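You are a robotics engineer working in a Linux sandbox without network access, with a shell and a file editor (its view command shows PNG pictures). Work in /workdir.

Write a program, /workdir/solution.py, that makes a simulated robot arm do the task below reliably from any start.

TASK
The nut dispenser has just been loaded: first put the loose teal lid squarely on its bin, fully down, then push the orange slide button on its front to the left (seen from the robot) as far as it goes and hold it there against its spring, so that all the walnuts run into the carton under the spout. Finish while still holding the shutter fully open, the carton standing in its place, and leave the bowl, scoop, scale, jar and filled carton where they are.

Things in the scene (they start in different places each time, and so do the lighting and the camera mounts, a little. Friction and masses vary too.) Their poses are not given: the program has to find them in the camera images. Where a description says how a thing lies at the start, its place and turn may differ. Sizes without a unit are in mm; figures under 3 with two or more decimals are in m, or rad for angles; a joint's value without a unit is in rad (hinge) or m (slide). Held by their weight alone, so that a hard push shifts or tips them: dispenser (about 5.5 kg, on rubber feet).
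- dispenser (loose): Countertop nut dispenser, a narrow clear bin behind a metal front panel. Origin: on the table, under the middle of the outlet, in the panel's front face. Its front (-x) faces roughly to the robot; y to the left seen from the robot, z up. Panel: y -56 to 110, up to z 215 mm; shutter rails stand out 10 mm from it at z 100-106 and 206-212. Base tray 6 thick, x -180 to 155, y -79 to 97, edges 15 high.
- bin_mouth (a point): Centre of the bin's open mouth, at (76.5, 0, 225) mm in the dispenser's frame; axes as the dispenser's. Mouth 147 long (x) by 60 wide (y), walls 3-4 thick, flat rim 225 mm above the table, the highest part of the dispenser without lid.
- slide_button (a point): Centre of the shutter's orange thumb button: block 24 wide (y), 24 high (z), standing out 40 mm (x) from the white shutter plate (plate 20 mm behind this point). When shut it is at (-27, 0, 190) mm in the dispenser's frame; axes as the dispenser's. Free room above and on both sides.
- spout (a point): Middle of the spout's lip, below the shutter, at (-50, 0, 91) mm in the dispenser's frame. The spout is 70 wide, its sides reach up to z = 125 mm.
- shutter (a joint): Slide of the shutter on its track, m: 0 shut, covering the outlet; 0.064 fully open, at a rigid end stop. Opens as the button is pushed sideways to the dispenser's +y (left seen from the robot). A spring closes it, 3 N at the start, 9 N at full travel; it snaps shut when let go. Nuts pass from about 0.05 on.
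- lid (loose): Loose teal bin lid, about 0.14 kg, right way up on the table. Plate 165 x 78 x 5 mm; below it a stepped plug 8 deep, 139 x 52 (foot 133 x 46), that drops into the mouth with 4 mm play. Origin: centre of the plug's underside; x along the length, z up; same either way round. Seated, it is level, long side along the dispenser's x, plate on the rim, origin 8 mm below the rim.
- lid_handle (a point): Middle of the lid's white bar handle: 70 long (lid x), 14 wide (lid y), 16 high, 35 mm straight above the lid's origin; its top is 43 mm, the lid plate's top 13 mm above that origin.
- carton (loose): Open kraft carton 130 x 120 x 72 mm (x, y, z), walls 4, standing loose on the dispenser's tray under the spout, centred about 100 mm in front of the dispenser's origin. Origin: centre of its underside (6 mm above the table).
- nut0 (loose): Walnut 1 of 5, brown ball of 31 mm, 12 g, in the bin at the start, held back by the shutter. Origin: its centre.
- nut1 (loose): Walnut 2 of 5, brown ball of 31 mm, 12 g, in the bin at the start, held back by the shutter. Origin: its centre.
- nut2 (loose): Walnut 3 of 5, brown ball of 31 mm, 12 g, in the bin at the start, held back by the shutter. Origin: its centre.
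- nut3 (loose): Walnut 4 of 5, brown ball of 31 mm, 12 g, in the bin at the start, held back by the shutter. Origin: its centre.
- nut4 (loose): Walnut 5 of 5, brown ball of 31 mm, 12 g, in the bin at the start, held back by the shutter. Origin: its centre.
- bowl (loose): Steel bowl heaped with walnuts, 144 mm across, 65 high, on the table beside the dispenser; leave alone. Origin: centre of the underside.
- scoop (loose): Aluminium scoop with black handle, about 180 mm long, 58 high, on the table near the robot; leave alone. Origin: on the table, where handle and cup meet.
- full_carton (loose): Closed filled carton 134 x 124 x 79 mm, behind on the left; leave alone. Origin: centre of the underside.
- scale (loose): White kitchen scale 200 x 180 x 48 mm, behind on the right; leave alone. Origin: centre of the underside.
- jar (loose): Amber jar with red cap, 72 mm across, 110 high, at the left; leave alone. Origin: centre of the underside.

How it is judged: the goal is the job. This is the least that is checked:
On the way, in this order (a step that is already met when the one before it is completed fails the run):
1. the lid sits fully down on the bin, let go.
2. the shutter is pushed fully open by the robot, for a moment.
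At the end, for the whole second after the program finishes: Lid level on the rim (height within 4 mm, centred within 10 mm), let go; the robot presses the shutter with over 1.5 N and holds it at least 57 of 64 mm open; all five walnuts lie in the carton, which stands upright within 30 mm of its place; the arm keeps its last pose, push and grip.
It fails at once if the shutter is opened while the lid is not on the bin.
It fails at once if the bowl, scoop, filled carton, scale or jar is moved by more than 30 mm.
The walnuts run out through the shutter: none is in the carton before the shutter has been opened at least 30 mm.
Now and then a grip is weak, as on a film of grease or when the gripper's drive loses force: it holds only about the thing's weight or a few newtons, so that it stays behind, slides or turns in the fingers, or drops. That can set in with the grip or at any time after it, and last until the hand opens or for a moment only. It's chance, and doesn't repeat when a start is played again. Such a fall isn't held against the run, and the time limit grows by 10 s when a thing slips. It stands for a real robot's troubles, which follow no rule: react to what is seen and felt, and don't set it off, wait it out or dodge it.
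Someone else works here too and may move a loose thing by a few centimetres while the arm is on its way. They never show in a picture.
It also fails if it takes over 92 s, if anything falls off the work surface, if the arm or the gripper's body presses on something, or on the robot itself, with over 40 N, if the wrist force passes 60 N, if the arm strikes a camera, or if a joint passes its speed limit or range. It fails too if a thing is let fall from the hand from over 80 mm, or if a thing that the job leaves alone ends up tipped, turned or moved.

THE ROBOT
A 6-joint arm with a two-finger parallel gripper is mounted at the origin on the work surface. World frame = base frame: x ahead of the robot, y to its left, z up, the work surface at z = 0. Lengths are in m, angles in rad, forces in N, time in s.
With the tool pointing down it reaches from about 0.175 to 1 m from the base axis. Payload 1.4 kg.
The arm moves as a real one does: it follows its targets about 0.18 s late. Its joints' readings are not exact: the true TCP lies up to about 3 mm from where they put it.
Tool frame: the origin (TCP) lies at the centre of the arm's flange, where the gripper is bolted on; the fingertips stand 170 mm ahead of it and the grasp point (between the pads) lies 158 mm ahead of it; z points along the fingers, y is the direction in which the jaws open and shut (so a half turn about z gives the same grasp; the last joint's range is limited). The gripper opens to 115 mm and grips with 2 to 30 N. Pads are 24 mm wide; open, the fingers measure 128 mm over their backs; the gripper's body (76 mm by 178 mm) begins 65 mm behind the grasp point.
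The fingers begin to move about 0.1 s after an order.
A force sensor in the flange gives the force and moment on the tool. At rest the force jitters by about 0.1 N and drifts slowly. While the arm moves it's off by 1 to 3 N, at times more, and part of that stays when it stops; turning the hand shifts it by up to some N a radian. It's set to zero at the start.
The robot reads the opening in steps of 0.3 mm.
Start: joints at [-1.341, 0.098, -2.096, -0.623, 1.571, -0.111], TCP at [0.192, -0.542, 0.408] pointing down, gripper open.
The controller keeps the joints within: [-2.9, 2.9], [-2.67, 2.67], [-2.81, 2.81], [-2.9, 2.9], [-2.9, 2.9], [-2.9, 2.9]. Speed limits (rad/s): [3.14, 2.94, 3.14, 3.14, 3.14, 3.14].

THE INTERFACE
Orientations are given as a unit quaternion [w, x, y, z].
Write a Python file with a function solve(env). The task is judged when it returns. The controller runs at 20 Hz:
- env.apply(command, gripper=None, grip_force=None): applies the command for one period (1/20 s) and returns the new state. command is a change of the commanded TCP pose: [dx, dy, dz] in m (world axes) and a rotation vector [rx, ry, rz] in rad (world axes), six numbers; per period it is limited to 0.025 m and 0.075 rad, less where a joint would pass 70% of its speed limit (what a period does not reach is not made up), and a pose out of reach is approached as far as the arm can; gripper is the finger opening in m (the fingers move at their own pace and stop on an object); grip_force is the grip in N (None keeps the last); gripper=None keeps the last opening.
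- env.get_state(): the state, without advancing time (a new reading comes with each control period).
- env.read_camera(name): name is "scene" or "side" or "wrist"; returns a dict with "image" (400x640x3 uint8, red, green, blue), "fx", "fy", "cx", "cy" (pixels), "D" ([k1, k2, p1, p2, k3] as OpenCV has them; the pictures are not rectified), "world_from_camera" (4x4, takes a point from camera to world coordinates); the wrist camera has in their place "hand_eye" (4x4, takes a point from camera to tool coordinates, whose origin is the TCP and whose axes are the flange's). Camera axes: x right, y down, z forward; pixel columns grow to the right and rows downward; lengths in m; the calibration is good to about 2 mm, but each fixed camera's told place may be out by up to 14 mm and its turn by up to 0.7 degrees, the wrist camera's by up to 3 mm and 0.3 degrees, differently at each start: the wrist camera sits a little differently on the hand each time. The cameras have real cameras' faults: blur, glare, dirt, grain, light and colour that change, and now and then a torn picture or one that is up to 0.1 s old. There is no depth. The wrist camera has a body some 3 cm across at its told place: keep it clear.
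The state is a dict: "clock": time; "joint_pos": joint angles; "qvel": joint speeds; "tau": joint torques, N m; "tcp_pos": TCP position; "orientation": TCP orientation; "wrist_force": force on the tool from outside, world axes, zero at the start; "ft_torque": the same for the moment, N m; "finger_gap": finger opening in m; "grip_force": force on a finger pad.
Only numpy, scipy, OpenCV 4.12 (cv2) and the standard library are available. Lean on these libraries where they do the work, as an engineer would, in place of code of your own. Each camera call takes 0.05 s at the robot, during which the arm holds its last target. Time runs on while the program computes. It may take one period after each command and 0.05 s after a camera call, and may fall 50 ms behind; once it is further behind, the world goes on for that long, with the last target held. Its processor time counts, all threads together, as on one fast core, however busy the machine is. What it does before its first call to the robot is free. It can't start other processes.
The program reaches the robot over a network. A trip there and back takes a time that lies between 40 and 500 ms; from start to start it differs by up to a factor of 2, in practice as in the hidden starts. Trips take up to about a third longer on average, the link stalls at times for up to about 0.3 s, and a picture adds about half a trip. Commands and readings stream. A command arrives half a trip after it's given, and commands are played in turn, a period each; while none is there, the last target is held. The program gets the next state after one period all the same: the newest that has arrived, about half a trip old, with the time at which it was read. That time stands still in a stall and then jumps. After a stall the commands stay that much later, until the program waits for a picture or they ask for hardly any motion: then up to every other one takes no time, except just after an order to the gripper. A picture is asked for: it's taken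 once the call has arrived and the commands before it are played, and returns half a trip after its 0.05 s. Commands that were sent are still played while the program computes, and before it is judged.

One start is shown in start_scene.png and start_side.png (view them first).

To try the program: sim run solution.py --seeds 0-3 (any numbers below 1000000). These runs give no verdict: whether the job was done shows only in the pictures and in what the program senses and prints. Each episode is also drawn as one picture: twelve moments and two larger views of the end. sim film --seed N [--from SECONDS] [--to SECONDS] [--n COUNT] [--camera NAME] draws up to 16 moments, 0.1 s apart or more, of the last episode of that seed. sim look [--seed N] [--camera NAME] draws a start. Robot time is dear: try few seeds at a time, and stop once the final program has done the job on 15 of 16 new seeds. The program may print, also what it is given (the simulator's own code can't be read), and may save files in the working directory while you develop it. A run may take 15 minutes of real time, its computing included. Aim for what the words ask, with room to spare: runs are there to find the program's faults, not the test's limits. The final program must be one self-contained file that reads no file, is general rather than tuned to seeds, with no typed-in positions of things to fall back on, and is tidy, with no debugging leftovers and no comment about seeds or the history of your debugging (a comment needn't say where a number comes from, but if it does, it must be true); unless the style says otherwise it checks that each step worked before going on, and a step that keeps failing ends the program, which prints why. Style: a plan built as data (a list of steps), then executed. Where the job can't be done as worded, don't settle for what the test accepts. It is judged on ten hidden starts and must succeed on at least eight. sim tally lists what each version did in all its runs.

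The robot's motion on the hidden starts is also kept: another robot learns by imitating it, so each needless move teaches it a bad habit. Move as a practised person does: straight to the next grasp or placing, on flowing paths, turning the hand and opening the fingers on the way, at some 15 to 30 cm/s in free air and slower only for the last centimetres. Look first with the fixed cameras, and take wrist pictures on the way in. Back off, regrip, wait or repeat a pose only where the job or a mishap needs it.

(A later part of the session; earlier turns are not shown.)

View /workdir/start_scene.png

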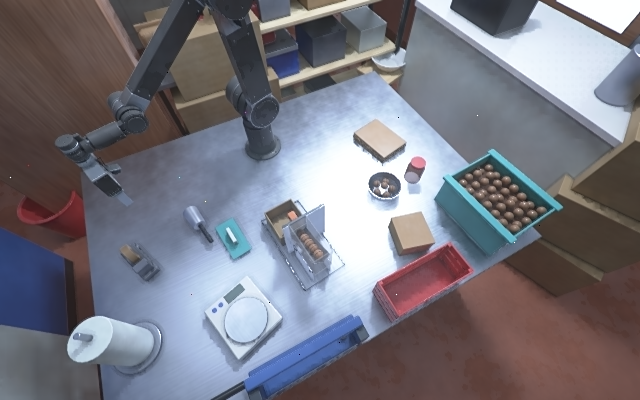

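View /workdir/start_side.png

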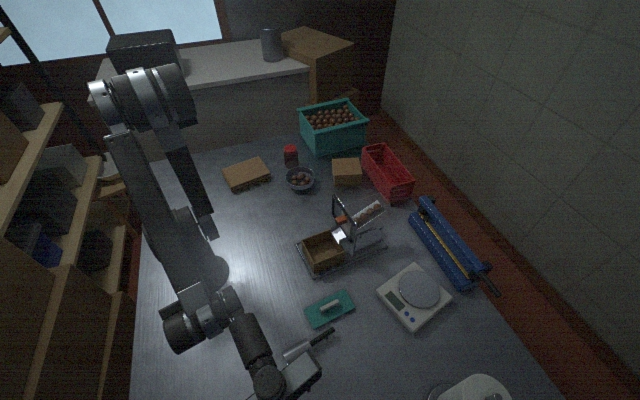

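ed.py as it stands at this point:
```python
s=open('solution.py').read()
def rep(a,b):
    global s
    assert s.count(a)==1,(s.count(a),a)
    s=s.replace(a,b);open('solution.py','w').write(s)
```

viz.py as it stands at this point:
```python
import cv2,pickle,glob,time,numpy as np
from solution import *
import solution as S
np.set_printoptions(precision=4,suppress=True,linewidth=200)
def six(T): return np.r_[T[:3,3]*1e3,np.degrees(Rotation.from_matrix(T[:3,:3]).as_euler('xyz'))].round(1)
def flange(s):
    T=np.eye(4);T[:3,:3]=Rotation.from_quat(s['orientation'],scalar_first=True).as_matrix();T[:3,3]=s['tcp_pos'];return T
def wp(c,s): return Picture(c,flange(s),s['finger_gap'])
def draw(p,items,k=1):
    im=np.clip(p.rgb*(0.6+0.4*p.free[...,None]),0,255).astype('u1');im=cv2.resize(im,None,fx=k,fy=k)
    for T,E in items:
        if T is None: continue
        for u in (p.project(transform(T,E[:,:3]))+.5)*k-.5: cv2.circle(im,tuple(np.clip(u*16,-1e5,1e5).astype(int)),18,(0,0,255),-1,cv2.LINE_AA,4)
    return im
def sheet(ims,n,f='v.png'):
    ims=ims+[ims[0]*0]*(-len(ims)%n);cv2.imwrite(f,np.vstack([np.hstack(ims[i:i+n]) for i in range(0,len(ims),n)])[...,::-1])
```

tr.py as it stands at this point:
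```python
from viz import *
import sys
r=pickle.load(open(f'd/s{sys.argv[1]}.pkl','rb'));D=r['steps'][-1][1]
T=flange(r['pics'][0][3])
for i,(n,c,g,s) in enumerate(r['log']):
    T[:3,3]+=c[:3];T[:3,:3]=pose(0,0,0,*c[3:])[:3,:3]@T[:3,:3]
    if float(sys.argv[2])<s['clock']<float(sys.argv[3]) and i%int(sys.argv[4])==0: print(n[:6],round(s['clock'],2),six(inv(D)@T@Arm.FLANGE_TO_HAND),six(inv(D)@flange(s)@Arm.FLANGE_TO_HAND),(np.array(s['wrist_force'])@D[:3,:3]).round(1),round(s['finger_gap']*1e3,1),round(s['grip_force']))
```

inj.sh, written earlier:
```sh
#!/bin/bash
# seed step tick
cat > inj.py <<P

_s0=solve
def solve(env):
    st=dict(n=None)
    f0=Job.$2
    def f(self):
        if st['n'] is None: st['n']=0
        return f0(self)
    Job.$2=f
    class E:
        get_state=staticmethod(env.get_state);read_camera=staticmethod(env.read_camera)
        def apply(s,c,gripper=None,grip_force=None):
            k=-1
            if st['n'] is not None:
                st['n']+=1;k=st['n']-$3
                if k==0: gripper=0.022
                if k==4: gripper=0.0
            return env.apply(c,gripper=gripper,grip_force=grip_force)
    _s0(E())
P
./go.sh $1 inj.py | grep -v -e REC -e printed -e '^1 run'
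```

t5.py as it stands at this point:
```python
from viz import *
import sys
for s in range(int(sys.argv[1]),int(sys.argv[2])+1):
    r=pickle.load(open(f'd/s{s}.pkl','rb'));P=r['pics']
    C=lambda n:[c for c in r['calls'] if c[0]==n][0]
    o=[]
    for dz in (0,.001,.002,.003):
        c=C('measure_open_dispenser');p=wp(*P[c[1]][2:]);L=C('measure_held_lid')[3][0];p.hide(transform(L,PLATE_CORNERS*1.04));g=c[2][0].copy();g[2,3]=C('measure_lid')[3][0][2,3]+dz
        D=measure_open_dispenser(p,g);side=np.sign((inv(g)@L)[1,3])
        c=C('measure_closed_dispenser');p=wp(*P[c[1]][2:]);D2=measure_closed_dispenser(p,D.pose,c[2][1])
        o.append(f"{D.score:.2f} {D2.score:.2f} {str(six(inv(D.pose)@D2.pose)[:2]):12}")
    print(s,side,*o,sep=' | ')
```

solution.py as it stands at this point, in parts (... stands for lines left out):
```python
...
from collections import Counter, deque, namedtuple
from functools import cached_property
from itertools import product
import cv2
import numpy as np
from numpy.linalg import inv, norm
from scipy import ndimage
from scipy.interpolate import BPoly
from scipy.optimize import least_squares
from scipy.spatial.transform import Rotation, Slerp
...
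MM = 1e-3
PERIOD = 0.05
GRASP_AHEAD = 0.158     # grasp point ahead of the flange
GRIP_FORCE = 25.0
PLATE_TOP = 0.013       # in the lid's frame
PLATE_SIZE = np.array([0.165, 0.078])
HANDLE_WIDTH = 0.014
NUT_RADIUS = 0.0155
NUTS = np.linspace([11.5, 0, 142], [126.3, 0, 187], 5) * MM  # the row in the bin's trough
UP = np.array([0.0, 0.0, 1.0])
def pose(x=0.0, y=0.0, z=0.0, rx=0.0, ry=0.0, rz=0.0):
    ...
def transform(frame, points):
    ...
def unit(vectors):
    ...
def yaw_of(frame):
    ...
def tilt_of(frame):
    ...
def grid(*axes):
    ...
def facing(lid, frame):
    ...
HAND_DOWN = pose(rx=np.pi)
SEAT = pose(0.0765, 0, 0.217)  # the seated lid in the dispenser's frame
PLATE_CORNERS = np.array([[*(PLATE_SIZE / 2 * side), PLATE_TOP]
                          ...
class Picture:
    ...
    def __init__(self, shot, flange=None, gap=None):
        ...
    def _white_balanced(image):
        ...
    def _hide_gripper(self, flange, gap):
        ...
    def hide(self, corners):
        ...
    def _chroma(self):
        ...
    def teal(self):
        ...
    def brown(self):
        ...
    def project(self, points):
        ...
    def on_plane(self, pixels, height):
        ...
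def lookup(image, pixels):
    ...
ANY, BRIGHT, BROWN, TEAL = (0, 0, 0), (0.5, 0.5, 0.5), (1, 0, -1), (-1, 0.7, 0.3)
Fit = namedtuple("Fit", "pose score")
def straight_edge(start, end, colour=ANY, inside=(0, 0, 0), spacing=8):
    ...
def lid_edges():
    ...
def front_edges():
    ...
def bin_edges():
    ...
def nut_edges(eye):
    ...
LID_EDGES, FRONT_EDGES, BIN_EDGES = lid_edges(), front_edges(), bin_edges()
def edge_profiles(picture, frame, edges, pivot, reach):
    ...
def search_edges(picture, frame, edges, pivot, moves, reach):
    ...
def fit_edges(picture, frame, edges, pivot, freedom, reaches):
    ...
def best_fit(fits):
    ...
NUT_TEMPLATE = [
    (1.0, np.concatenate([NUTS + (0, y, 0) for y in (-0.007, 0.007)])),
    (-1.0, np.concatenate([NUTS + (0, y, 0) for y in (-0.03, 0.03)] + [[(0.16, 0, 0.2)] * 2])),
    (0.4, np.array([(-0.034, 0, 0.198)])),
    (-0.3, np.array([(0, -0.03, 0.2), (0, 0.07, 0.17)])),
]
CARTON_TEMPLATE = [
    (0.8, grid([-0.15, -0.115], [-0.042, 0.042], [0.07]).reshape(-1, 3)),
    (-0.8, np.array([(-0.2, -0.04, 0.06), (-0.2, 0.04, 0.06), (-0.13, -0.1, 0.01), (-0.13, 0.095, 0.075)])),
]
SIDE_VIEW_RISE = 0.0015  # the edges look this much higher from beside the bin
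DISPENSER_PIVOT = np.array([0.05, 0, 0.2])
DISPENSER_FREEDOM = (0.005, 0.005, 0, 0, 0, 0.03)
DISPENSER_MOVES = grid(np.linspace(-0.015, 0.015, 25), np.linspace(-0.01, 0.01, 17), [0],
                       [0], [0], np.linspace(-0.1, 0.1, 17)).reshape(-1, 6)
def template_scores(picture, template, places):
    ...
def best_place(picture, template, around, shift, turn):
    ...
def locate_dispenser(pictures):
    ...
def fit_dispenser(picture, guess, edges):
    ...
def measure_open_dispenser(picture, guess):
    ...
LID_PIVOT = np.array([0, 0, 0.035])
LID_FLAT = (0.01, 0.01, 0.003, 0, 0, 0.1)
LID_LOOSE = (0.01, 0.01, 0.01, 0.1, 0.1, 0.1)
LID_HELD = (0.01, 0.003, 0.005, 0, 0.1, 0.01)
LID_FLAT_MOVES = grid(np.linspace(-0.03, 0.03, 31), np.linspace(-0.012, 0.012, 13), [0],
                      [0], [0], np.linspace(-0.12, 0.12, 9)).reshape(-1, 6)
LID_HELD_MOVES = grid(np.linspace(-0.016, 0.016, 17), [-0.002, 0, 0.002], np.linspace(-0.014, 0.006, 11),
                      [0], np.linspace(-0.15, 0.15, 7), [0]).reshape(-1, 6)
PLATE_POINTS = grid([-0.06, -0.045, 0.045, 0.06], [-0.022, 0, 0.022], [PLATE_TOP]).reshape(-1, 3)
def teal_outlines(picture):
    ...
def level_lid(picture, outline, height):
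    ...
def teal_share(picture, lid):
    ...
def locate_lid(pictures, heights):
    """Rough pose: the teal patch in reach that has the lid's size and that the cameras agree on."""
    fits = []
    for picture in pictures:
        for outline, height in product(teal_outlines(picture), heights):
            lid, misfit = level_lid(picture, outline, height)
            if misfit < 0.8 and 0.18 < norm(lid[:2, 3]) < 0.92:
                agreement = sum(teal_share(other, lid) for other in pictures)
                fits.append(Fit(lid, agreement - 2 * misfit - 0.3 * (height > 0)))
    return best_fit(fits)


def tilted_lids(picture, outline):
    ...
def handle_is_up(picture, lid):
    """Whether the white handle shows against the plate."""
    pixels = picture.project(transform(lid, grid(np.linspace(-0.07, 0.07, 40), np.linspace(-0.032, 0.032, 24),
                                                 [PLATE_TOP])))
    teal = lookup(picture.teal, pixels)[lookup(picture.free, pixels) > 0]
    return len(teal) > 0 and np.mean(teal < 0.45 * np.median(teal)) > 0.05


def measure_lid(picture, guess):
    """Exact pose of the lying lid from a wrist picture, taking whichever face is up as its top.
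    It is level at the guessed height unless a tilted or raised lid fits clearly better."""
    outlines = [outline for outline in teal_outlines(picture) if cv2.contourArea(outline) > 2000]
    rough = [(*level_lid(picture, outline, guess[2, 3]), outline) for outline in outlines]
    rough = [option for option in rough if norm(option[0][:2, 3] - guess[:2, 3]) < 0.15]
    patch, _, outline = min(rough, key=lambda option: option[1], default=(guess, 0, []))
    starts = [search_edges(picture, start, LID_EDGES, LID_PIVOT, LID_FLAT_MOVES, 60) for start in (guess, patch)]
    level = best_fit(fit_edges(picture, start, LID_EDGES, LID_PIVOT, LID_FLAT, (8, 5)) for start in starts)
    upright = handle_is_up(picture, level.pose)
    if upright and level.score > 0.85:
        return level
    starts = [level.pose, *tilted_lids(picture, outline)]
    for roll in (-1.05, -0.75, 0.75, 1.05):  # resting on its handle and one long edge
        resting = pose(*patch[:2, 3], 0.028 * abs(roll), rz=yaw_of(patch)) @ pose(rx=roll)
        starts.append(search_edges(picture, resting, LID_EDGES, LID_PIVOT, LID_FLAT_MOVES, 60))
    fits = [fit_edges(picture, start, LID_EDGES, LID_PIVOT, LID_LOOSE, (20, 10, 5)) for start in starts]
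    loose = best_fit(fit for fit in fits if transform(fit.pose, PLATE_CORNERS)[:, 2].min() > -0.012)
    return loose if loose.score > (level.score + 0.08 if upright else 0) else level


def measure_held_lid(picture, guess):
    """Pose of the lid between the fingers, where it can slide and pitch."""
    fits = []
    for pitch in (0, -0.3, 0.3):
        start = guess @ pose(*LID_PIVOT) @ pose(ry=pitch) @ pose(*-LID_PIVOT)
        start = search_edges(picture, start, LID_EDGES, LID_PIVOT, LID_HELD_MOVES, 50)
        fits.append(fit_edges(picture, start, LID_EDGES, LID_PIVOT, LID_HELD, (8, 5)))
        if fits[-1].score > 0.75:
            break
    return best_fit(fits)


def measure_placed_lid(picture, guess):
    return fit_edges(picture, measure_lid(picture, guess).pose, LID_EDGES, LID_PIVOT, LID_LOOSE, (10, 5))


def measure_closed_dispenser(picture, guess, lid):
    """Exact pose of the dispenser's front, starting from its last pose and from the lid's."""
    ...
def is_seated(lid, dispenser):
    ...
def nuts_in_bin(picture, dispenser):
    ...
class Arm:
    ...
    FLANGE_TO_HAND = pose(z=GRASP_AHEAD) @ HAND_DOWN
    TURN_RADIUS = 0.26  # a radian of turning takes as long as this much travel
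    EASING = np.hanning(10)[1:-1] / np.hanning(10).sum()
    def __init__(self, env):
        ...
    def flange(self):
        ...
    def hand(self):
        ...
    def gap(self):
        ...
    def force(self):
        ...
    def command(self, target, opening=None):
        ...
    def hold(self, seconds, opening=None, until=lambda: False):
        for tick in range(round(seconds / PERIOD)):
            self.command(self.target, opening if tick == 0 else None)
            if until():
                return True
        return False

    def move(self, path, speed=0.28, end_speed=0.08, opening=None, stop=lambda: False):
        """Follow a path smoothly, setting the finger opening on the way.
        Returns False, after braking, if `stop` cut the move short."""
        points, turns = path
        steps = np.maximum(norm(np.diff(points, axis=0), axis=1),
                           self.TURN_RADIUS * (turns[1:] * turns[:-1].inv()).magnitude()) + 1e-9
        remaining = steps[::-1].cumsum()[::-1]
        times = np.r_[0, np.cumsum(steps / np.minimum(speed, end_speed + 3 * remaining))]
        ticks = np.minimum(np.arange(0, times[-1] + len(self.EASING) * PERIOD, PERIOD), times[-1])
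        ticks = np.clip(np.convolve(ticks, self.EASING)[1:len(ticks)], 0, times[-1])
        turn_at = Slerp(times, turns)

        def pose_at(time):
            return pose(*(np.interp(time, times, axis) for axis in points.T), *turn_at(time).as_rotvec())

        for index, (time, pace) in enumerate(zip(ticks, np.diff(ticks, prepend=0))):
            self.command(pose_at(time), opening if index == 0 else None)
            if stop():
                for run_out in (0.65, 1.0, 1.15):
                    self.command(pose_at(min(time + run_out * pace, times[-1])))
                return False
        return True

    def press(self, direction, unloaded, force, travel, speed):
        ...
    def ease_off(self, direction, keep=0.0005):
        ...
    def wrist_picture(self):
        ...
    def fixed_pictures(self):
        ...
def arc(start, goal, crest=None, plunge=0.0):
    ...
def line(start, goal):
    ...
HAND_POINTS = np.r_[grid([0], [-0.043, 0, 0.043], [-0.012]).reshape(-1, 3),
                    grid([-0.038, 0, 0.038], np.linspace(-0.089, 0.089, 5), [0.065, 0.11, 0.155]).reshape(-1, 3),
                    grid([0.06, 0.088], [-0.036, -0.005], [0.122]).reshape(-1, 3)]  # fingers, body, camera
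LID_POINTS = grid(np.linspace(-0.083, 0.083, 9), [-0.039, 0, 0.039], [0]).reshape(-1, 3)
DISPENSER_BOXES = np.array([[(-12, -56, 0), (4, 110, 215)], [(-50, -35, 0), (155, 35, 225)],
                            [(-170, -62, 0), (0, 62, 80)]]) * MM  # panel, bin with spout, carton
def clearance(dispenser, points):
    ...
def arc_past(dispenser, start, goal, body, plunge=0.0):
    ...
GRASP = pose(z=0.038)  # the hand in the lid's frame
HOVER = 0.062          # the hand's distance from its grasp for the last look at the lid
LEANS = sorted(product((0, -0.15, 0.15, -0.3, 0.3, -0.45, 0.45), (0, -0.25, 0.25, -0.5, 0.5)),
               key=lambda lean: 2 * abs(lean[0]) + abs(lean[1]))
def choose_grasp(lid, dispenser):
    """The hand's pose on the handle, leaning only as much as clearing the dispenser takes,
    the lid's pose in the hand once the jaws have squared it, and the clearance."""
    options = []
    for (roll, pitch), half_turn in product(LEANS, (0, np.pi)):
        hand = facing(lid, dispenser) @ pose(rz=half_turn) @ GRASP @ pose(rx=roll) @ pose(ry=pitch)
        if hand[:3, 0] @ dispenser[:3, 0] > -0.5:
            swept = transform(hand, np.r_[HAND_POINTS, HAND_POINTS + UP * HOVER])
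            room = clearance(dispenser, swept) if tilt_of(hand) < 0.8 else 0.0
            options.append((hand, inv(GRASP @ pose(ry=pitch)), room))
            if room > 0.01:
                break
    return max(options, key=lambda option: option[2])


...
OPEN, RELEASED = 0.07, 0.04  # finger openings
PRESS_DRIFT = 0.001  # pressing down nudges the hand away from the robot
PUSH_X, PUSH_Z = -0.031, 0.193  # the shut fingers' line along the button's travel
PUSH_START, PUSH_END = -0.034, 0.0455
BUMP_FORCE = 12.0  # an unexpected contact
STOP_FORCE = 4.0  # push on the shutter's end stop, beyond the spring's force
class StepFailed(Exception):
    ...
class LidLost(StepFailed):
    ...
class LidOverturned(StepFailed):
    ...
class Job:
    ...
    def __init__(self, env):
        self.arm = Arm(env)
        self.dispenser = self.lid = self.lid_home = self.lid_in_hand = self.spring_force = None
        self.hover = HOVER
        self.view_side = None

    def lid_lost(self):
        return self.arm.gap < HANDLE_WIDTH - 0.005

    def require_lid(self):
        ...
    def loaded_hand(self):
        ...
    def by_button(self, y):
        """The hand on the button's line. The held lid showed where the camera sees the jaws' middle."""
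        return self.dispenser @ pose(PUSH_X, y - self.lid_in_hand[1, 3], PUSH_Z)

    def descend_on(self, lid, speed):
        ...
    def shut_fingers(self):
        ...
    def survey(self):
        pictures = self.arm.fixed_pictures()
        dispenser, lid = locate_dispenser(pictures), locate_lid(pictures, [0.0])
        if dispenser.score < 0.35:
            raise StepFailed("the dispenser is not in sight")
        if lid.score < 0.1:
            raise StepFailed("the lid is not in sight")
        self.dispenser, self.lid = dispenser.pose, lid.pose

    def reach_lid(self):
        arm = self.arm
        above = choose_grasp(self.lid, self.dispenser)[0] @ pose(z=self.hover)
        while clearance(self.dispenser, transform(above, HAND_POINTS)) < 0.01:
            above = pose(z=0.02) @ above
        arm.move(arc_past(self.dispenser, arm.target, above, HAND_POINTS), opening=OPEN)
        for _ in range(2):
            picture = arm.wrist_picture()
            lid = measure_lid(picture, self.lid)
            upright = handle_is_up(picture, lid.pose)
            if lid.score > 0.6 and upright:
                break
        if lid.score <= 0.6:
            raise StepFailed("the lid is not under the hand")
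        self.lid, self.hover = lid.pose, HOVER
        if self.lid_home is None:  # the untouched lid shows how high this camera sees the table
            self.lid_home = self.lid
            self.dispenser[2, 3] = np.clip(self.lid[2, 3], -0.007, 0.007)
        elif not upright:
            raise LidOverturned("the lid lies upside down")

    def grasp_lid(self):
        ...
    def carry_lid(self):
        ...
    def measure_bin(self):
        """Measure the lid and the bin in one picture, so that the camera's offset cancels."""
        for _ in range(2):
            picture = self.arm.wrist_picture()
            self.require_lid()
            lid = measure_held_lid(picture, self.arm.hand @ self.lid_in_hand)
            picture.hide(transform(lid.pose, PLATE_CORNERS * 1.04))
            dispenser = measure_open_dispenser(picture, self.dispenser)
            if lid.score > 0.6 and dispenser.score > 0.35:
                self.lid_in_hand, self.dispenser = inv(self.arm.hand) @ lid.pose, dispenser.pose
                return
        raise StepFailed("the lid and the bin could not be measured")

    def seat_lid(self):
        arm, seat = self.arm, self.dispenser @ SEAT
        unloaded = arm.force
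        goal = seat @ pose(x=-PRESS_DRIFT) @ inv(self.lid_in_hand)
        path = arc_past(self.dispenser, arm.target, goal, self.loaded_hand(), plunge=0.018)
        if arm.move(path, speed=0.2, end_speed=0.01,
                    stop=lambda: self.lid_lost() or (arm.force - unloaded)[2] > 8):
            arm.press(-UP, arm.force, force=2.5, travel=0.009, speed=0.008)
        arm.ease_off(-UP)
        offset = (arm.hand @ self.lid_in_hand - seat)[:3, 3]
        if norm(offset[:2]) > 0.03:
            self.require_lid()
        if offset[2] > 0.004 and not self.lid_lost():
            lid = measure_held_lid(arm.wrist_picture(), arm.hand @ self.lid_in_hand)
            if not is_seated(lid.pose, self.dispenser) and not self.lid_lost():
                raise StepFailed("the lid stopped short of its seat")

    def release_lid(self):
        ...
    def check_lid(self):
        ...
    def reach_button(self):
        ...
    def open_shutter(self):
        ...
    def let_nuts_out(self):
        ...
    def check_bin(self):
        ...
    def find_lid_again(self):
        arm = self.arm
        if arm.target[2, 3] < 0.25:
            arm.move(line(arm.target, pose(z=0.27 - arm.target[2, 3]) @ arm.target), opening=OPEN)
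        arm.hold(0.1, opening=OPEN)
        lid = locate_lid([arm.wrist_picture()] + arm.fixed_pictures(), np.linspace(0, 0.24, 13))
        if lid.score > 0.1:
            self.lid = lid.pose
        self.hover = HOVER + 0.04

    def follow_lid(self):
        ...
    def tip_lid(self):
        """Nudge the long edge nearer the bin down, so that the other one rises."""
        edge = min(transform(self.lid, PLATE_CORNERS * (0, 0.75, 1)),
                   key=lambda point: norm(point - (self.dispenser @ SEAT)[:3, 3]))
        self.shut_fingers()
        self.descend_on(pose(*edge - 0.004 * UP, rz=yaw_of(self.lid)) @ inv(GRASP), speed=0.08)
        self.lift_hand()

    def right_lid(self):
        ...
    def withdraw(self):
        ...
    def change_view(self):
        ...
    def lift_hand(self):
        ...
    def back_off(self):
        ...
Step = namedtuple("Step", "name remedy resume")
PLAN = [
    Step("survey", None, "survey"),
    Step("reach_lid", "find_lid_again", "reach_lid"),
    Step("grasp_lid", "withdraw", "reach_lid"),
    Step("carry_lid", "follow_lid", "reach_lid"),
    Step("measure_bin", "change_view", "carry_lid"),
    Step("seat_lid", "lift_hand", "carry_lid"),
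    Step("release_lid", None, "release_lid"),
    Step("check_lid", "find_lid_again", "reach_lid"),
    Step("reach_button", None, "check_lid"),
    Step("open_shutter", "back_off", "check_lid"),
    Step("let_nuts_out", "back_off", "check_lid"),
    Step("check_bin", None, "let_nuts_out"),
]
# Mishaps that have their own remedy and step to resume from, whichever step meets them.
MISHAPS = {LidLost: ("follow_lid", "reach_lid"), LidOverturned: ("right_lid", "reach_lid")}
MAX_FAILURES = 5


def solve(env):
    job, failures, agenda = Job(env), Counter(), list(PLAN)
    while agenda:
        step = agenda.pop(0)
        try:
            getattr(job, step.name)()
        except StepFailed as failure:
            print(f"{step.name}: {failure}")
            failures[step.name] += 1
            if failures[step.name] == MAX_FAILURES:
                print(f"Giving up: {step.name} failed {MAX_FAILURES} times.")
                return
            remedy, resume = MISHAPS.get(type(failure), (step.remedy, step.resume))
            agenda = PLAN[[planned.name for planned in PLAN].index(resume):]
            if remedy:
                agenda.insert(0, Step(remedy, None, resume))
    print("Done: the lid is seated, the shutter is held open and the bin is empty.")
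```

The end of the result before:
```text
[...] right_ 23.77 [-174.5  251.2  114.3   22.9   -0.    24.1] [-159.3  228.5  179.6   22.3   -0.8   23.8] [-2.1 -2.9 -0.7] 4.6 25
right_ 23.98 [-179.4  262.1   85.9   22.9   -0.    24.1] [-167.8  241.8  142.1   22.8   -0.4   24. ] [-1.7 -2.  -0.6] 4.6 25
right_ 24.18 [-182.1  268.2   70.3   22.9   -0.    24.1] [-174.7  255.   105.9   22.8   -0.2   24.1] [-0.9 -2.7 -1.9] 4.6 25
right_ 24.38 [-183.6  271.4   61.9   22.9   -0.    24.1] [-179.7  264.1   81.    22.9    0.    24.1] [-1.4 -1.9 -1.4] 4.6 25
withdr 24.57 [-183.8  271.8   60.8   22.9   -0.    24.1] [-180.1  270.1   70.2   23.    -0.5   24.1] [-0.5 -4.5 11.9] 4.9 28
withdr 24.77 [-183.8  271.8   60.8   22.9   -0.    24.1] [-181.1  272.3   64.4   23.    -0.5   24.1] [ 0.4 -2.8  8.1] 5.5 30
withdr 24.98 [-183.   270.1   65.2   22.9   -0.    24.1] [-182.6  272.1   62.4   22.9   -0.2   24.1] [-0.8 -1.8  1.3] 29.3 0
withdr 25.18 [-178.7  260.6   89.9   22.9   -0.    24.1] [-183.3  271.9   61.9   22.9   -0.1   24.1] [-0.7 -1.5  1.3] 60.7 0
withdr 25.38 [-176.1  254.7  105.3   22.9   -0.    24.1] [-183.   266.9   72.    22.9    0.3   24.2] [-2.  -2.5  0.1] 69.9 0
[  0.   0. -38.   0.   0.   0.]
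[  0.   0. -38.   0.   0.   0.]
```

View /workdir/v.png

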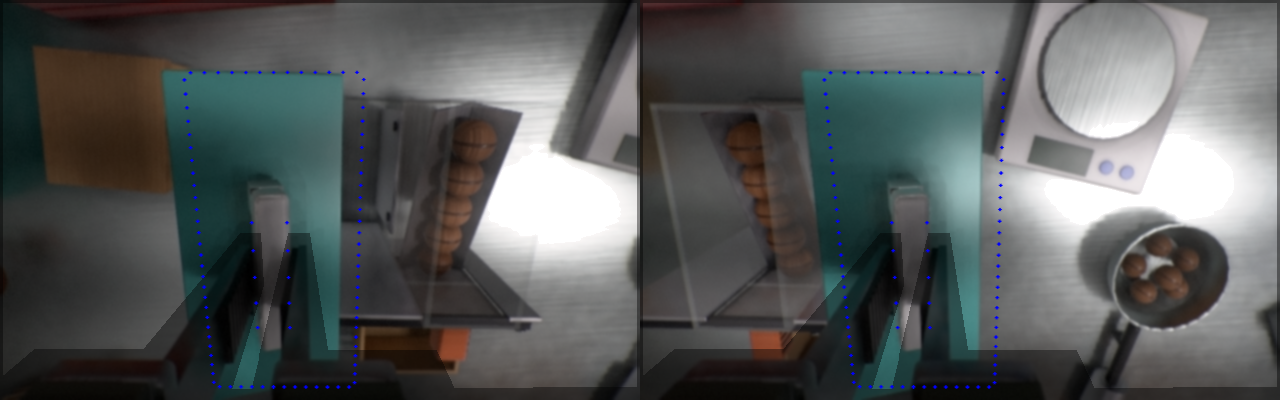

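```bash
cd /workdir; python3 - <<'E'
import ed
from ed import rep
s=ed.s
rep(s[s.index("def measure_held_lid("):s.index("def measure_placed_lid(")],'''def measure_held_lid(picture, guess):
    """Pose of the lid between the fingers, where it can slide, pitch and, if gripped askew, roll."""
    fits = []
    for roll, pitch in product((0, -0.15, 0.15, -0.3, 0.3, -0.45, 0.45), (0, -0.3, 0.3)):
        start = guess @ pose(*LID_PIVOT, rx=roll, ry=pitch) @ pose(*-LID_PIVOT)
        start = search_edges(picture, start, LID_EDGES, LID_PIVOT, LID_HELD_MOVES, 50)
        fits.append(fit_edges(picture, start, LID_EDGES, LID_PIVOT, LID_LOOSE if roll else LID_HELD, (8, 5)))
        if fits[-1].score > 0.82:
            break
    return best_fit(fits)


''')
rep("(0, 0.75, 1)","(0, 0.85, 1)");rep("edge - 0.004 * UP","edge + 0.005 * UP")
rep("y - self.lid_in_hand[1, 3], PUSH_Z)","y - np.clip(transform(self.lid_in_hand, LID_PIVOT)[1], -0.003, 0.003), PUSH_Z)")
rep('''        return self.dispenser @ pose(PUSH_X, y - np.clip(transform(self.lid_in_hand, LID_PIVOT)[1], -0.003, 0.003), PUSH_Z)''','''        middle = np.clip(transform(self.lid_in_hand, LID_PIVOT)[1], -0.003, 0.003)
        return self.dispenser @ pose(PUSH_X, y - middle, PUSH_Z)''')
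rep("the lid's pose in the hand once the jaws have squared it","the lid's expected pose in the hand")
E
python3 -c "
from viz import *
r=pickle.load(open('d/h16.pkl','rb'));P=r['pics'];ims=[]
print('true approx',six(inv(flange([x[3] for x in r['log'] if x[0]=='grasp_lid'][-1])@Arm.FLANGE_TO_HAND)@facing(r['steps'][-1][2],np.eye(4))))
for c in [c for c in r['calls'] if c[0]=='measure_held_lid']:
    f=measure_held_lid(wp(*P[c[1]][2:]),c[2][0]);print(six(inv(flange(P[c[1]][3])@Arm.FLANGE_TO_HAND)@f.pose),f.score)
"; ./inj.sh 16 carry_lid 30; ./inj.sh 18 seat_lid 16; ./inj.sh 20 seat_lid 2
```

```text
true approx [ -0.6  11.2 -37.4  17.1   0.2   0. ]
[  0.1  10.4 -37.2  15.4   0.1  -0.2] 0.8983050847457628
[  0.1  10.4 -37.2  15.4   0.1  -0.2] 0.8983050847457628
[  0.1  10.4 -37.1  15.4   0.3  -0.2] 0.8983050847457628
[  0.2  10.5 -37.1  15.5   0.3  -0.2] 0.9152542372881356
[  0.1  10.4 -37.2  15.2   0.1  -0.2] 0.9152542372881356
[  0.1  10.4 -37.2  15.3   0.1  -0.2] 0.9152542372881356
[  0.2  10.4 -37.1  15.4   0.3  -0.2] 0.8983050847457628
[  0.1  10.4 -37.2  15.3   0.3  -0.2] 0.9152542372881356
[  0.1  10.4 -37.1  15.3   0.1  -0.2] 0.8983050847457628
[  0.1  10.4 -37.3  15.2   0.1  -0.2] 0.9152542372881356
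seed 16: ran (41.52 s, 0.3 s of it while the program computed)
  peaks (forces smoothed over 0.04 s; joint_speed as a share of its limit): {'wrist_N': 11.73, 'joint_speed': 0.69}; upsets: ['lid was moved 20 mm at 3.3 s']
    0.0 survey
         locate_dispenser [565.   13.    0.    0.    0.   -2.9] 1.03
         locate_lid [404.9 290.5   0.    0.    0.    5.9] 1.88
    0.48 reach_lid
         measure_lid [399.3 280.2  -0.6   0.    0.    5.3] 1.0
    4.73 grasp_lid
    6.53 carry_lid
    carry_lid: the lid slipped out of the fingers
    8.72 follow_lid
    8.72 find_lid_again
         locate_lid [715.3 463.7   0.    0.    0.  163.8] 0.54
    9.63 reach_lid
         measure_lid [736.  470.2   0.    0.    0.  167.2] 0.0
         measure_lid [ 725.2  569.5   37.8  -32.2    0.8 -176.7] 0.5
    reach_lid: the lid is not under the hand
    12.33 find_lid_again
         locate_lid [586.9 162.1  40.    0.    0.  160. ] 1.42
    14.28 reach_lid
         measure_lid [604.7 165.2  81.5 -64.2 -10.7 154.2] 0.77
         measure_lid [600.7 163.3  73.  -64.  -10.4 154.3] 0.74
    reach_lid: the lid lies upside down
    16.79 right_lid
    right_lid: the fingers lost the lid's edge
    20.84 reach_lid
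         measure_lid [588.1  43.  153.2 -24.2 -56.9 -79.1] 0.62
    23.54 grasp_lid
    grasp_lid: the hand cannot get at the lid
    23.54 withdraw
    24.54 reach_lid
         measure_lid [587.8  41.5 178.6 -15.5 -58.9 -89.4] 0.1
         measure_lid [588.9  46.8 180.3 -16.1 -58.8 -88.6] 0.11
    reach_lid: the lid is not under the hand
    28.16 find_lid_again
         locate_lid [-881.7  161.7  180.     0.     0.    91.2] 0.03
    29.68 reach_lid
         measure_lid [578.   49.  145.8 -16.5 -58.7 -88.2] 0.05
         measure_lid [579.6  47.7 144.6 -14.7 -59.  -90.3] 0.05
    reach_lid: the lid is not under the hand
    31.11 find_lid_again
         locate_lid [-881.   166.   180.     0.     0.    90.2] 0.16
    31.96 reach_lid
         measure_lid [-896.2  201.1   54.6  -58.4    6.5  106.6] 0.1
         measure_lid [-893.   153.9  180.     0.     0.    97.1] 0.0
    reach_lid: the lid is not under the hand
    Giving up: reach_lid failed 5 times.
seed 16 drawn, picture: /workdir/pics/film_26_16.png
seed 18: stopped at 12.27 s: the force at the wrist passed 60 N (12.27 s, 0.29 s of it while the program computed)
  peaks (forces smoothed over 0.04 s; joint_speed as a share of its limit): {'wrist_N': 60.49, 'joint_speed': 0.24}; upsets: ['lid was moved 35 mm at 4.5 s']
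    0.0 survey
         locate_dispenser [522.  -71.3   0.    0.    0.  -13.4] 0.73
         locate_lid [525.5 376.2   0.    0.    0.   23. ] 1.84
    0.72 reach_lid
         measure_lid [528.3 387.6  -0.9   0.    0.   22.8] 0.98
    5.69 grasp_lid
    7.58 carry_lid
    9.94 measure_bin
         measure_held_lid [619.5  39.4 266.4  -0.    0.1 -13.5] 1.0
         measure_open_dispenser [510.7 -79.3  -0.9   0.    0.  -13.1] 0.66
    10.68 seat_lid
seed 18 drawn, picture: /workdir/pics/film_27_18.png
seed 20: ran (36.89 s, 0.38 s of it while the program computed)
  peaks (forces smoothed over 0.04 s; joint_speed as a share of its limit): {'wrist_N': 15.72, 'joint_speed': 0.26}; upsets: ['lid was moved 26 mm at 1.5 s']
    0.0 survey
         locate_dispenser [524.3  50.    0.    0.    0.    1.3] 1.19
         locate_lid [ 463.  -375.3    0.     0.     0.   163.3] 1.74
    0.53 reach_lid
         measure_lid [ 429.8 -358.5   -1.4    0.     0.   165.1] 0.95
    3.08 grasp_lid
    4.97 carry_lid
    7.17 measure_bin
         measure_held_lid [597.1 -78.7 265.6  -0.    0.    1.2] 0.97
         measure_open_dispenser [517.2  61.9  -1.4   0.    0.    1.7] 0.51
    7.8 seat_lid
    seat_lid: the lid slipped out of the fingers
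    8.65 follow_lid
    8.65 find_lid_again
         locate_lid [ 619.7 -204.1    0.     0.     0.   161.2] 2.58
    9.74 reach_lid
         measure_lid [ 607.8 -191.5   20.4  -43.1    0.4  162.2] 0.89
         measure_lid [ 608.2 -191.7   21.1  -43.1    0.5  162.2] 0.89
    reach_lid: the lid lies upside down
    12.37 right_lid
    18.87 withdraw
    19.87 reach_lid
         measure_lid [ 434.8 -341.    -1.1    0.     0.   -15.2] 0.95
    21.38 grasp_lid
    23.18 carry_lid
    25.38 measure_bin
         measure_held_lid [590.8 -66.3 265.3  -0.    0.    1.6] 0.97
         measure_open_dispenser [517.4  62.1  -1.4   0.    0.    1.7] 0.58
    25.91 seat_lid
    28.21 release_lid
    28.51 check_lid
         measure_lid [594.3  65.  215.6   0.    0.    1.7] 1.0
         measure_placed_lid [594.2  65.1 215.4   0.3   0.3   1.8] 1.0
         measure_closed_dispenser [517.2  61.7  -1.4   0.    0.    1.3] 0.8
    30.02 reach_button
    31.17 open_shutter
    33.56 let_nuts_out
         nuts_in_bin False
    Done: the lid is seated, the shutter is held open and the bin is empty.
seed 20 drawn, picture: /workdir/pics/film_28_20.png
```

```bash
cd /workdir; cp d/s16.pkl d/i16.pkl; python3 tr.py 18 11.3 12.5 1; python3 -c "
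from viz import *
r=pickle.load(open('d/i16.pkl','rb'));P=r['pics'];ims=[]
for i in range(4,17):
    c=[c for c in r['calls'] if c[1]==i and c[0]=='measure_lid']
    if P[i][1]=='wrist': ims.append(draw(wp(*P[i][2:]),[(c[0][3][0],LID_EDGES)] if c else []))
    elif i<8: ims.append(P[i][2]['image'])
sheet(ims[:9],3)"
```

View /workdir/v.png

```text
seat_l 11.32 [ 77.3  45.5 297.4   0.   -0.1   0.1] [ 79.6 115.8 304.   -0.    0.   -0.1] [ 0.4 -1.5 -0.9] 13.9 25
seat_l 11.38 [ 77.1  35.7 295.4   0.   -0.1   0.1] [ 79.2 106.8 303.8  -0.   -0.   -0.1] [ 0.1 -2.9 -0.6] 13.9 25
seat_l 11.42 [ 76.8  26.6 293.    0.   -0.1   0.1] [ 79.   98.9 303.6  -0.   -0.1  -0.1] [ 0.1 -1.6 -0.9] 13.9 25
seat_l 11.47 [ 76.6  19.  290.5   0.   -0.1   0.1] [ 78.7  89.1 303.1  -0.   -0.1  -0.1] [ 0.1 -0.8 -0.6] 13.9 25
seat_l 11.53 [ 76.4  12.6 287.7   0.   -0.1   0.2] [ 78.4  77.6 302.3  -0.   -0.1  -0.1] [ 0.9 -1.8 -0.7] 13.9 25
seat_l 11.56 [ 76.3   7.6 284.7   0.   -0.1   0.2] [ 78.3  71.  301.7  -0.   -0.2  -0.1] [ 1.1 -0.5 -0.2] 13.9 25
seat_l 11.62 [ 76.2   3.7 281.4   0.   -0.1   0.2] [ 78.   59.4 300.3  -0.   -0.2  -0.1] [ 1.1 -0.4  0.1] 13.9 25
seat_l 11.67 [ 76.1   1.2 277.8   0.   -0.1   0.2] [ 77.7  49.6 298.8  -0.   -0.2  -0. ] [ 0.4 -1.3  0.6] 13.9 25
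seat_l 11.72 [ 76.1   0.3 274.2   0.   -0.1   0.2] [ 77.4  38.5 296.7  -0.   -0.2  -0. ] [ 0.9 -1.  -1.4] 14.2 1
seat_l 11.76 [ 76.1   0.2 271.    0.   -0.1   0.2] [ 77.3  32.6 295.4  -0.   -0.3  -0. ] [ 0.4 -1.3  1. ] 16.3 0
seat_l 11.81 [ 76.1   0.2 268.2   0.   -0.1   0.2] [ 77.2  24.5 293.3  -0.   -0.3  -0. ] [ 0.5 -1.1 -0.6] 20.0 0
seat_l 11.87 [ 76.1   0.2 265.8   0.   -0.1   0.2] [ 77.   16.4 290.9  -0.   -0.4  -0. ] [ 0.2 -1.7  0.5] 21.6 0
seat_l 11.91 [ 76.1   0.2 263.7   0.   -0.1   0.2] [ 76.9  11.8 288.7  -0.   -0.4   0. ] [ 0.2 -1.7 -0.1] 21.9 0
seat_l 11.97 [ 76.1   0.2 261.9   0.   -0.1   0.2] [ 76.8   6.2 284.4  -0.   -0.4   0. ] [ 0.9 -2.5  0.2] 17.6 0
seat_l 12.02 [ 76.1   0.2 260.4   0.   -0.1   0.2] [ 76.6   3.9 281.2  -0.   -0.4   0.1] [ 0.6 -2.5  0.7] 12.0 0
seat_l 12.07 [ 76.1   0.2 259.    0.   -0.1   0.2] [ 76.4   2.2 277.3  -0.   -0.3   0.1] [ 1.1 -2.5  0.5] 5.2 0
seat_l 12.12 [ 76.1   0.2 258.3   0.   -0.1   0.2] [ 77.7   2.  275.8   0.1  -0.6   0.2] [-23.4   2.3  37.5] 1.8 18
seat_l 12.18 [ 76.1   0.2 257.9   0.   -0.1   0.2] [ 78.6   2.3 275.4   0.2  -0.8   0.3] [-36.    3.9  47.6] 0.6 23
```

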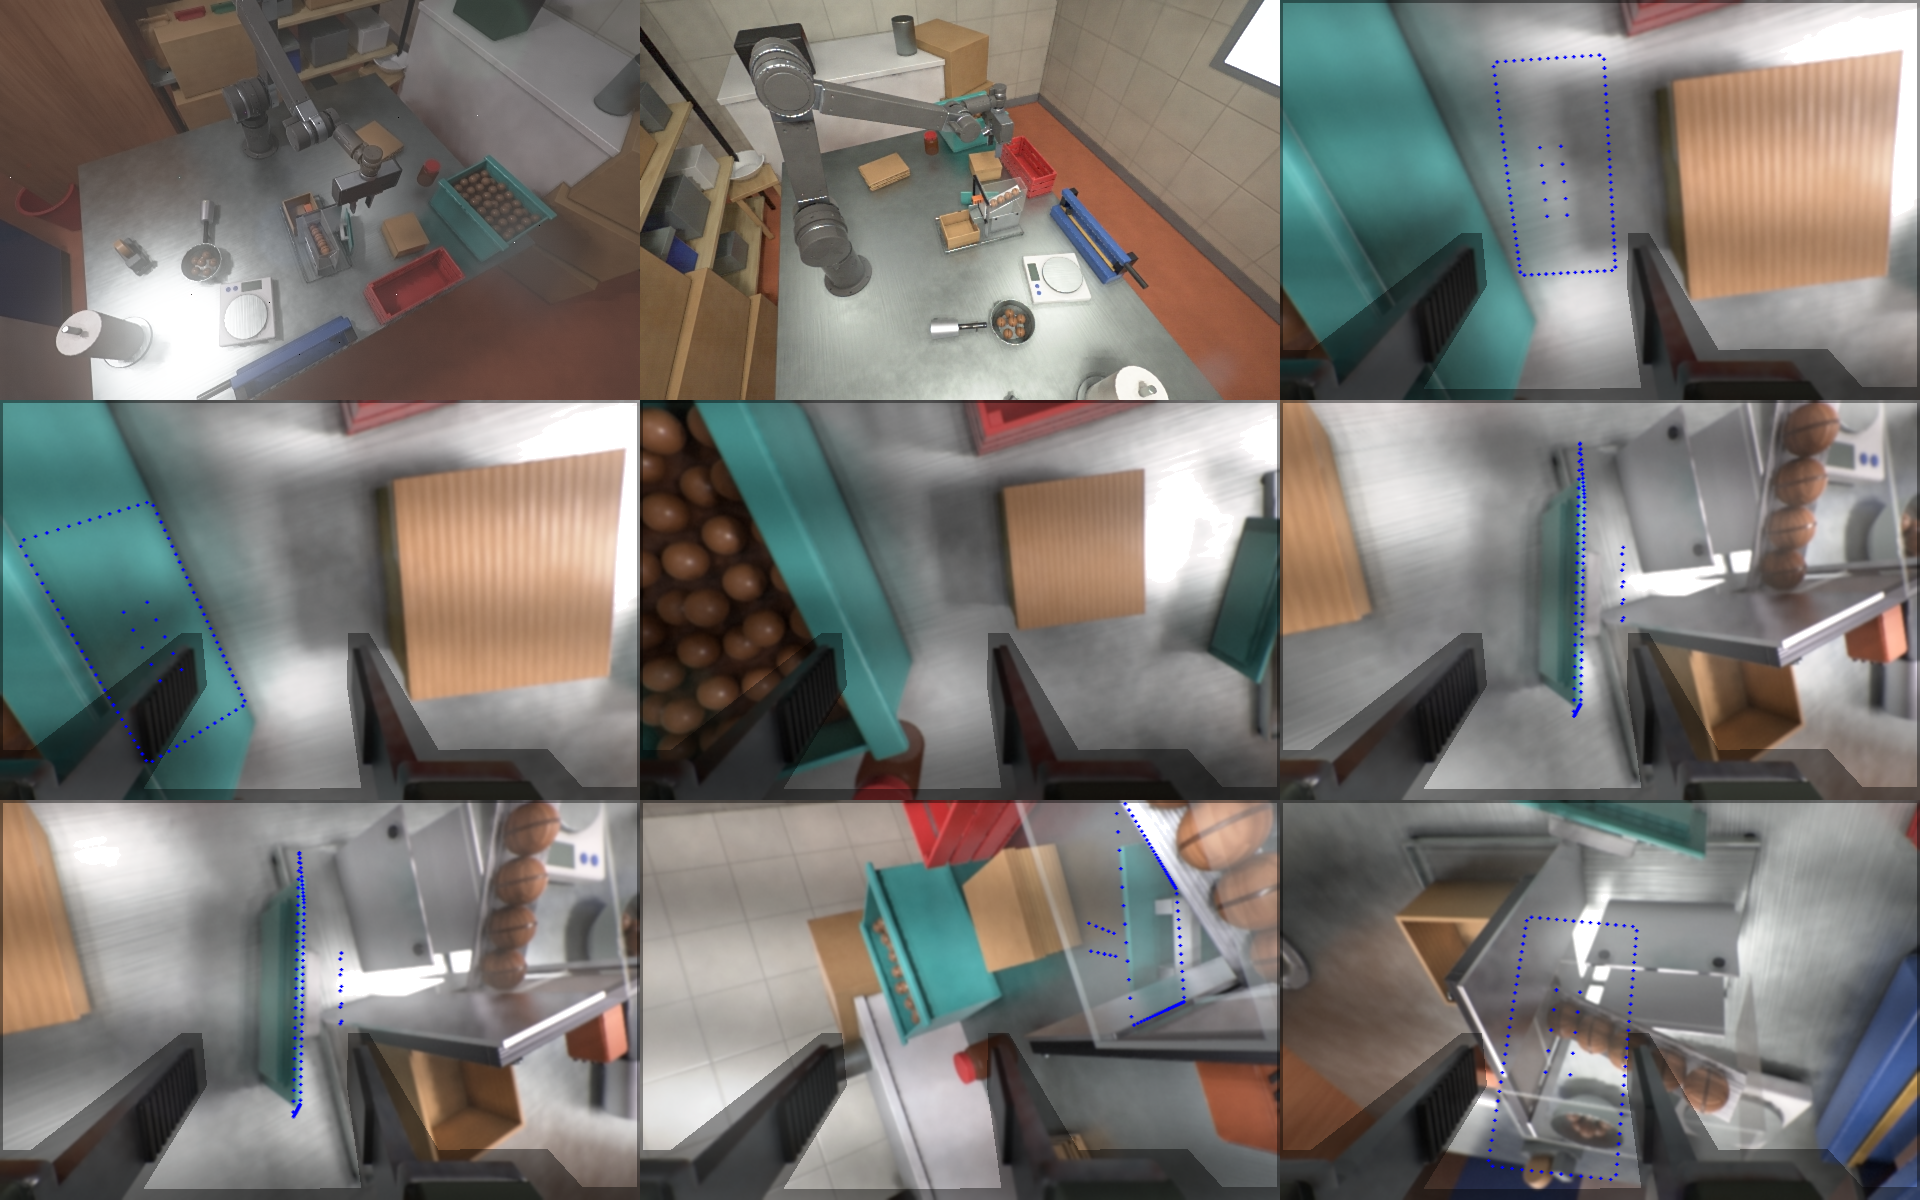

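```bash
cd /workdir; python3 - <<'E'
import ed
from ed import rep
rep("if misfit < 0.8 and 0.18 < norm(lid[:2, 3]) < 0.92:","if misfit < 0.9 and lid[0, 3] > 0.1 and norm(lid[:2, 3]) < 0.92:")
rep('''    loose = best_fit(fit for fit in fits if transform(fit.pose, PLATE_CORNERS)[:, 2].min() > -0.012)
''','''    loose = best_fit(fit for fit in fits if is_credible(picture, fit.pose))
''')
rep('''def measure_lid(''','''def is_credible(picture, lid):
    """Whether a fitted lid is above the table, not standing on end and not seen edge-on."""
    return (transform(lid, PLATE_CORNERS)[:, 2].min() > -0.012 and abs(lid[2, 0]) < 0.6
            and unit((picture.camera - lid)[:3, 3]) @ lid[:3, 2] > 0.25)


def measure_lid(''')
rep('''        self.dispenser, self.lid = dispenser.pose, lid.pose
''','''        self.dispenser, self.lid = dispenser.pose, lid.pose
        for picture in pictures:
            picture.hide(transform(self.lid, PLATE_CORNERS * 1.5))
        self.other_teal = [picture.teal * picture.free > 0.06 for picture in pictures]
''')
rep("        self.view_side = None\n","        self.view_side = None   # +1 or -1: the side of the bin from which it is measured\n        self.other_teal = None  # for each fixed camera, the teal pixels that are not the lid\n")
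rep('''        lid = locate_lid([arm.wrist_picture()] + arm.fixed_pictures(), np.linspace(0, 0.24, 13))
        if lid.score > 0.1:
            self.lid = lid.pose
        self.hover = HOVER + 0.04
''','''        wrist, fixed = arm.wrist_picture(), arm.fixed_pictures()
        for picture, other in zip(fixed, self.other_teal):
            picture.free[ndimage.binary_dilation(ndimage.binary_opening(other), iterations=3)] = 0
        lid = locate_lid([wrist, *fixed], np.linspace(0, 0.24, 13))
        if lid.score <= 0:
            raise StepFailed("the lid is not in sight")
        self.lid, self.hover = lid.pose, HOVER + 0.04
''')
rep("agenda.insert(0, Step(remedy, None, resume))","agenda.insert(0, Step(remedy, SECOND_REMEDIES.get(remedy), resume))")
rep("MAX_FAILURES = 5",'''SECOND_REMEDIES = {"follow_lid": "find_lid_again", "find_lid_again": "find_lid_again", "right_lid": "withdraw"}
MAX_FAILURES = 5''')
rep('''        above = choose_grasp(self.lid, self.dispenser)[0] @ pose(z=self.hover)
''','''        guess = pose(*self.lid[:3, 3], rz=yaw_of(self.lid))
        above = choose_grasp(guess, self.dispenser)[0] @ pose(z=self.hover)
''')
rep("lid = measure_lid(picture, self.lid)","lid = measure_lid(picture, guess)")
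rep("end_speed=0.08, opening=None, stop","end_speed=0.08, taper=3.0, opening=None, stop")
rep('''setting the finger opening on the way.
        Returns False, after braking, if `stop` cut the move short."""''','''setting the finger opening on the way. Toward the end the
        speed falls by `taper` m/s per metre. Returns False if `stop` cut the move short."""''')
rep('''        times = np.r_[0, np.cumsum(steps / np.minimum(speed, end_speed + 3 * remaining))]
''','''        speeds = np.minimum(speed, end_speed + taper * remaining)
        times = np.r_[0, np.cumsum(steps / speeds)]
''')
rep('''                for run_out in (0.65, 1.0, 1.15):
                    self.command(pose_at(min(time + run_out * pace, times[-1])))
''','''                if np.interp(time, times[1:], speeds) > 0.16:  # too fast to halt at once
                    for run_out in (0.65, 1.0, 1.15):
                        self.command(pose_at(min(time + run_out * pace, times[-1])))
''')
rep("if arm.move(path, speed=0.2, end_speed=0.01,","if arm.move(path, speed=0.2, end_speed=0.014, taper=1.8,")
rep("self.arm.gap < HANDLE_WIDTH - 0.005","self.arm.gap < HANDLE_WIDTH - 0.003")
E
python3 -c "
from viz import *
for s in [*range(3,16),17,20]:
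  r=pickle.load(open(f'd/s{s}.pkl','rb'));D=r['steps'][-1][1]
  print(s,[(x[0],bool(nuts_in_bin(Picture(x[2]),D))) for x in r['pics'][2:] if x[1]=='side'])
"; ./inj.sh 18 seat_lid 16;  ./inj.sh 21 carry_lid 16
```

```text
3 [('let_nuts_out', False)]
4 [('let_nuts_out', False)]
5 [('let_nuts_out', False)]
6 [('let_nuts_out', False)]
7 [('let_nuts_out', False)]
8 [('let_nuts_out', False)]
9 [('let_nuts_out', False)]
10 [('let_nuts_out', False)]
11 [('let_nuts_out', False)]
12 [('let_nuts_out', False)]
13 [('let_nuts_out', False)]
14 [('find_lid_again', False), ('let_nuts_out', False)]
15 [('let_nuts_out', False)]
17 [('find_lid_again', False), ('let_nuts_out', False)]
20 [('find_lid_again', True), ('let_nuts_out', False)]
seed 18: stopped at 24.15 s: the arm or the gripper's body pressed on something with over 40 N (arm forearm on dispenser_c13) (24.15 s, 0.5 s of it while the program computed)
  peaks (forces smoothed over 0.04 s; joint_speed as a share of its limit): {'wrist_N': 2.42, 'joint_speed': 0.4}; upsets: ['lid was moved 35 mm at 4.5 s']
    0.0 survey
         locate_dispenser [522.  -71.3   0.    0.    0.  -13.4] 0.73
         locate_lid [525.5 376.2   0.    0.    0.   23. ] 1.84
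    0.69 reach_lid
         measure_lid [527.8 387.1  -1.4   0.    0.   22.7] 0.98
    5.67 grasp_lid
    7.57 carry_lid
    carry_lid: the lid slipped out of the fingers
    8.32 follow_lid
    8.32 reach_lid
         measure_lid [527.8 386.8  -1.2   0.    0.   22.6] 0.98
    9.78 grasp_lid
    11.57 carry_lid
    13.88 measure_bin
         measure_held_lid [619.9  39.3 266.3  -0.    0.3 -13.4] 1.0
         measure_open_dispenser [510.5 -79.4  -1.4   0.    0.  -13. ] 0.67
    14.71 seat_lid
    16.12 release_lid
    16.56 check_lid
         measure_lid [ 580.9 -113.4  234.1    7.1  -16.1  -17.7] 0.26
         measure_placed_lid [ 578.1 -112.7  232.1    6.6  -19.   -17.7] 0.21
         measure_closed_dispenser [508.8 -78.8  -1.4   0.    0.  -13.4] 0.64
         measure_lid [ 585.7 -107.8  219.9    0.     0.   -12.4] 0.15
         measure_placed_lid [ 588.6 -113.7  233.3    3.    -2.3  -14.6] 0.15
         measure_closed_dispenser [508.9 -78.2  -1.4   0.    0.  -13.4] 0.71
    check_lid: the lid is not fully down on the bin
    18.63 find_lid_again
         locate_lid [690.8  40.1   0.    0.    0.   78.1] 2.2
    19.76 reach_lid
         measure_lid [674.2  35.7   6.2   0.5   6.8  81.8] 1.0
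    22.82 grasp_lid
seed 18 drawn, picture: /workdir/pics/film_29_18.png
seed 21: ran (26.05 s, 0.39 s of it while the program computed)
  peaks (forces smoothed over 0.04 s; joint_speed as a share of its limit): {'wrist_N': 16.96, 'joint_speed': 0.25}
    0.0 survey
         locate_dispenser [587.3  51.3   0.    0.    0.  -14.1] 1.02
         locate_lid [ 366.3 -399.7    0.     0.     0.   161.8] 1.92
    0.6 reach_lid
         measure_lid [ 376.3 -385.7   -2.2    0.     0.   162.8] 1.0
    2.88 grasp_lid
    4.72 carry_lid
    carry_lid: the lid slipped out of the fingers
    6.23 follow_lid
    6.23 find_lid_again
         locate_lid [ 421.8 -363.4    0.     0.     0.   156.5] 2.93
    7.62 reach_lid
         measure_lid [ 420.8 -361.9   -2.5    0.     0.   156.4] 0.99
    9.59 grasp_lid
    11.65 carry_lid
    13.9 measure_bin
         measure_held_lid [622.9 -92.1 261.6  -0.    0.4 -14.2] 1.0
         measure_open_dispenser [590.9  58.1  -2.2   0.    0.  -12.4] 0.73
    14.57 seat_lid
    17.18 release_lid
    17.52 check_lid
         measure_lid [665.6  42.8 214.4   0.    0.  -12.5] 0.95
         measure_placed_lid [665.6  42.8 214.2   0.1   0.2 -12.4] 0.97
         measure_closed_dispenser [590.4  57.9  -2.2   0.    0.  -12.7] 0.92
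    19.1 reach_button
    20.28 open_shutter
    22.8 let_nuts_out
         nuts_in_bin False
    Done: the lid is seated, the shutter is held open and the bin is empty.
seed 21 drawn, picture: /workdir/pics/film_30_21.png
```

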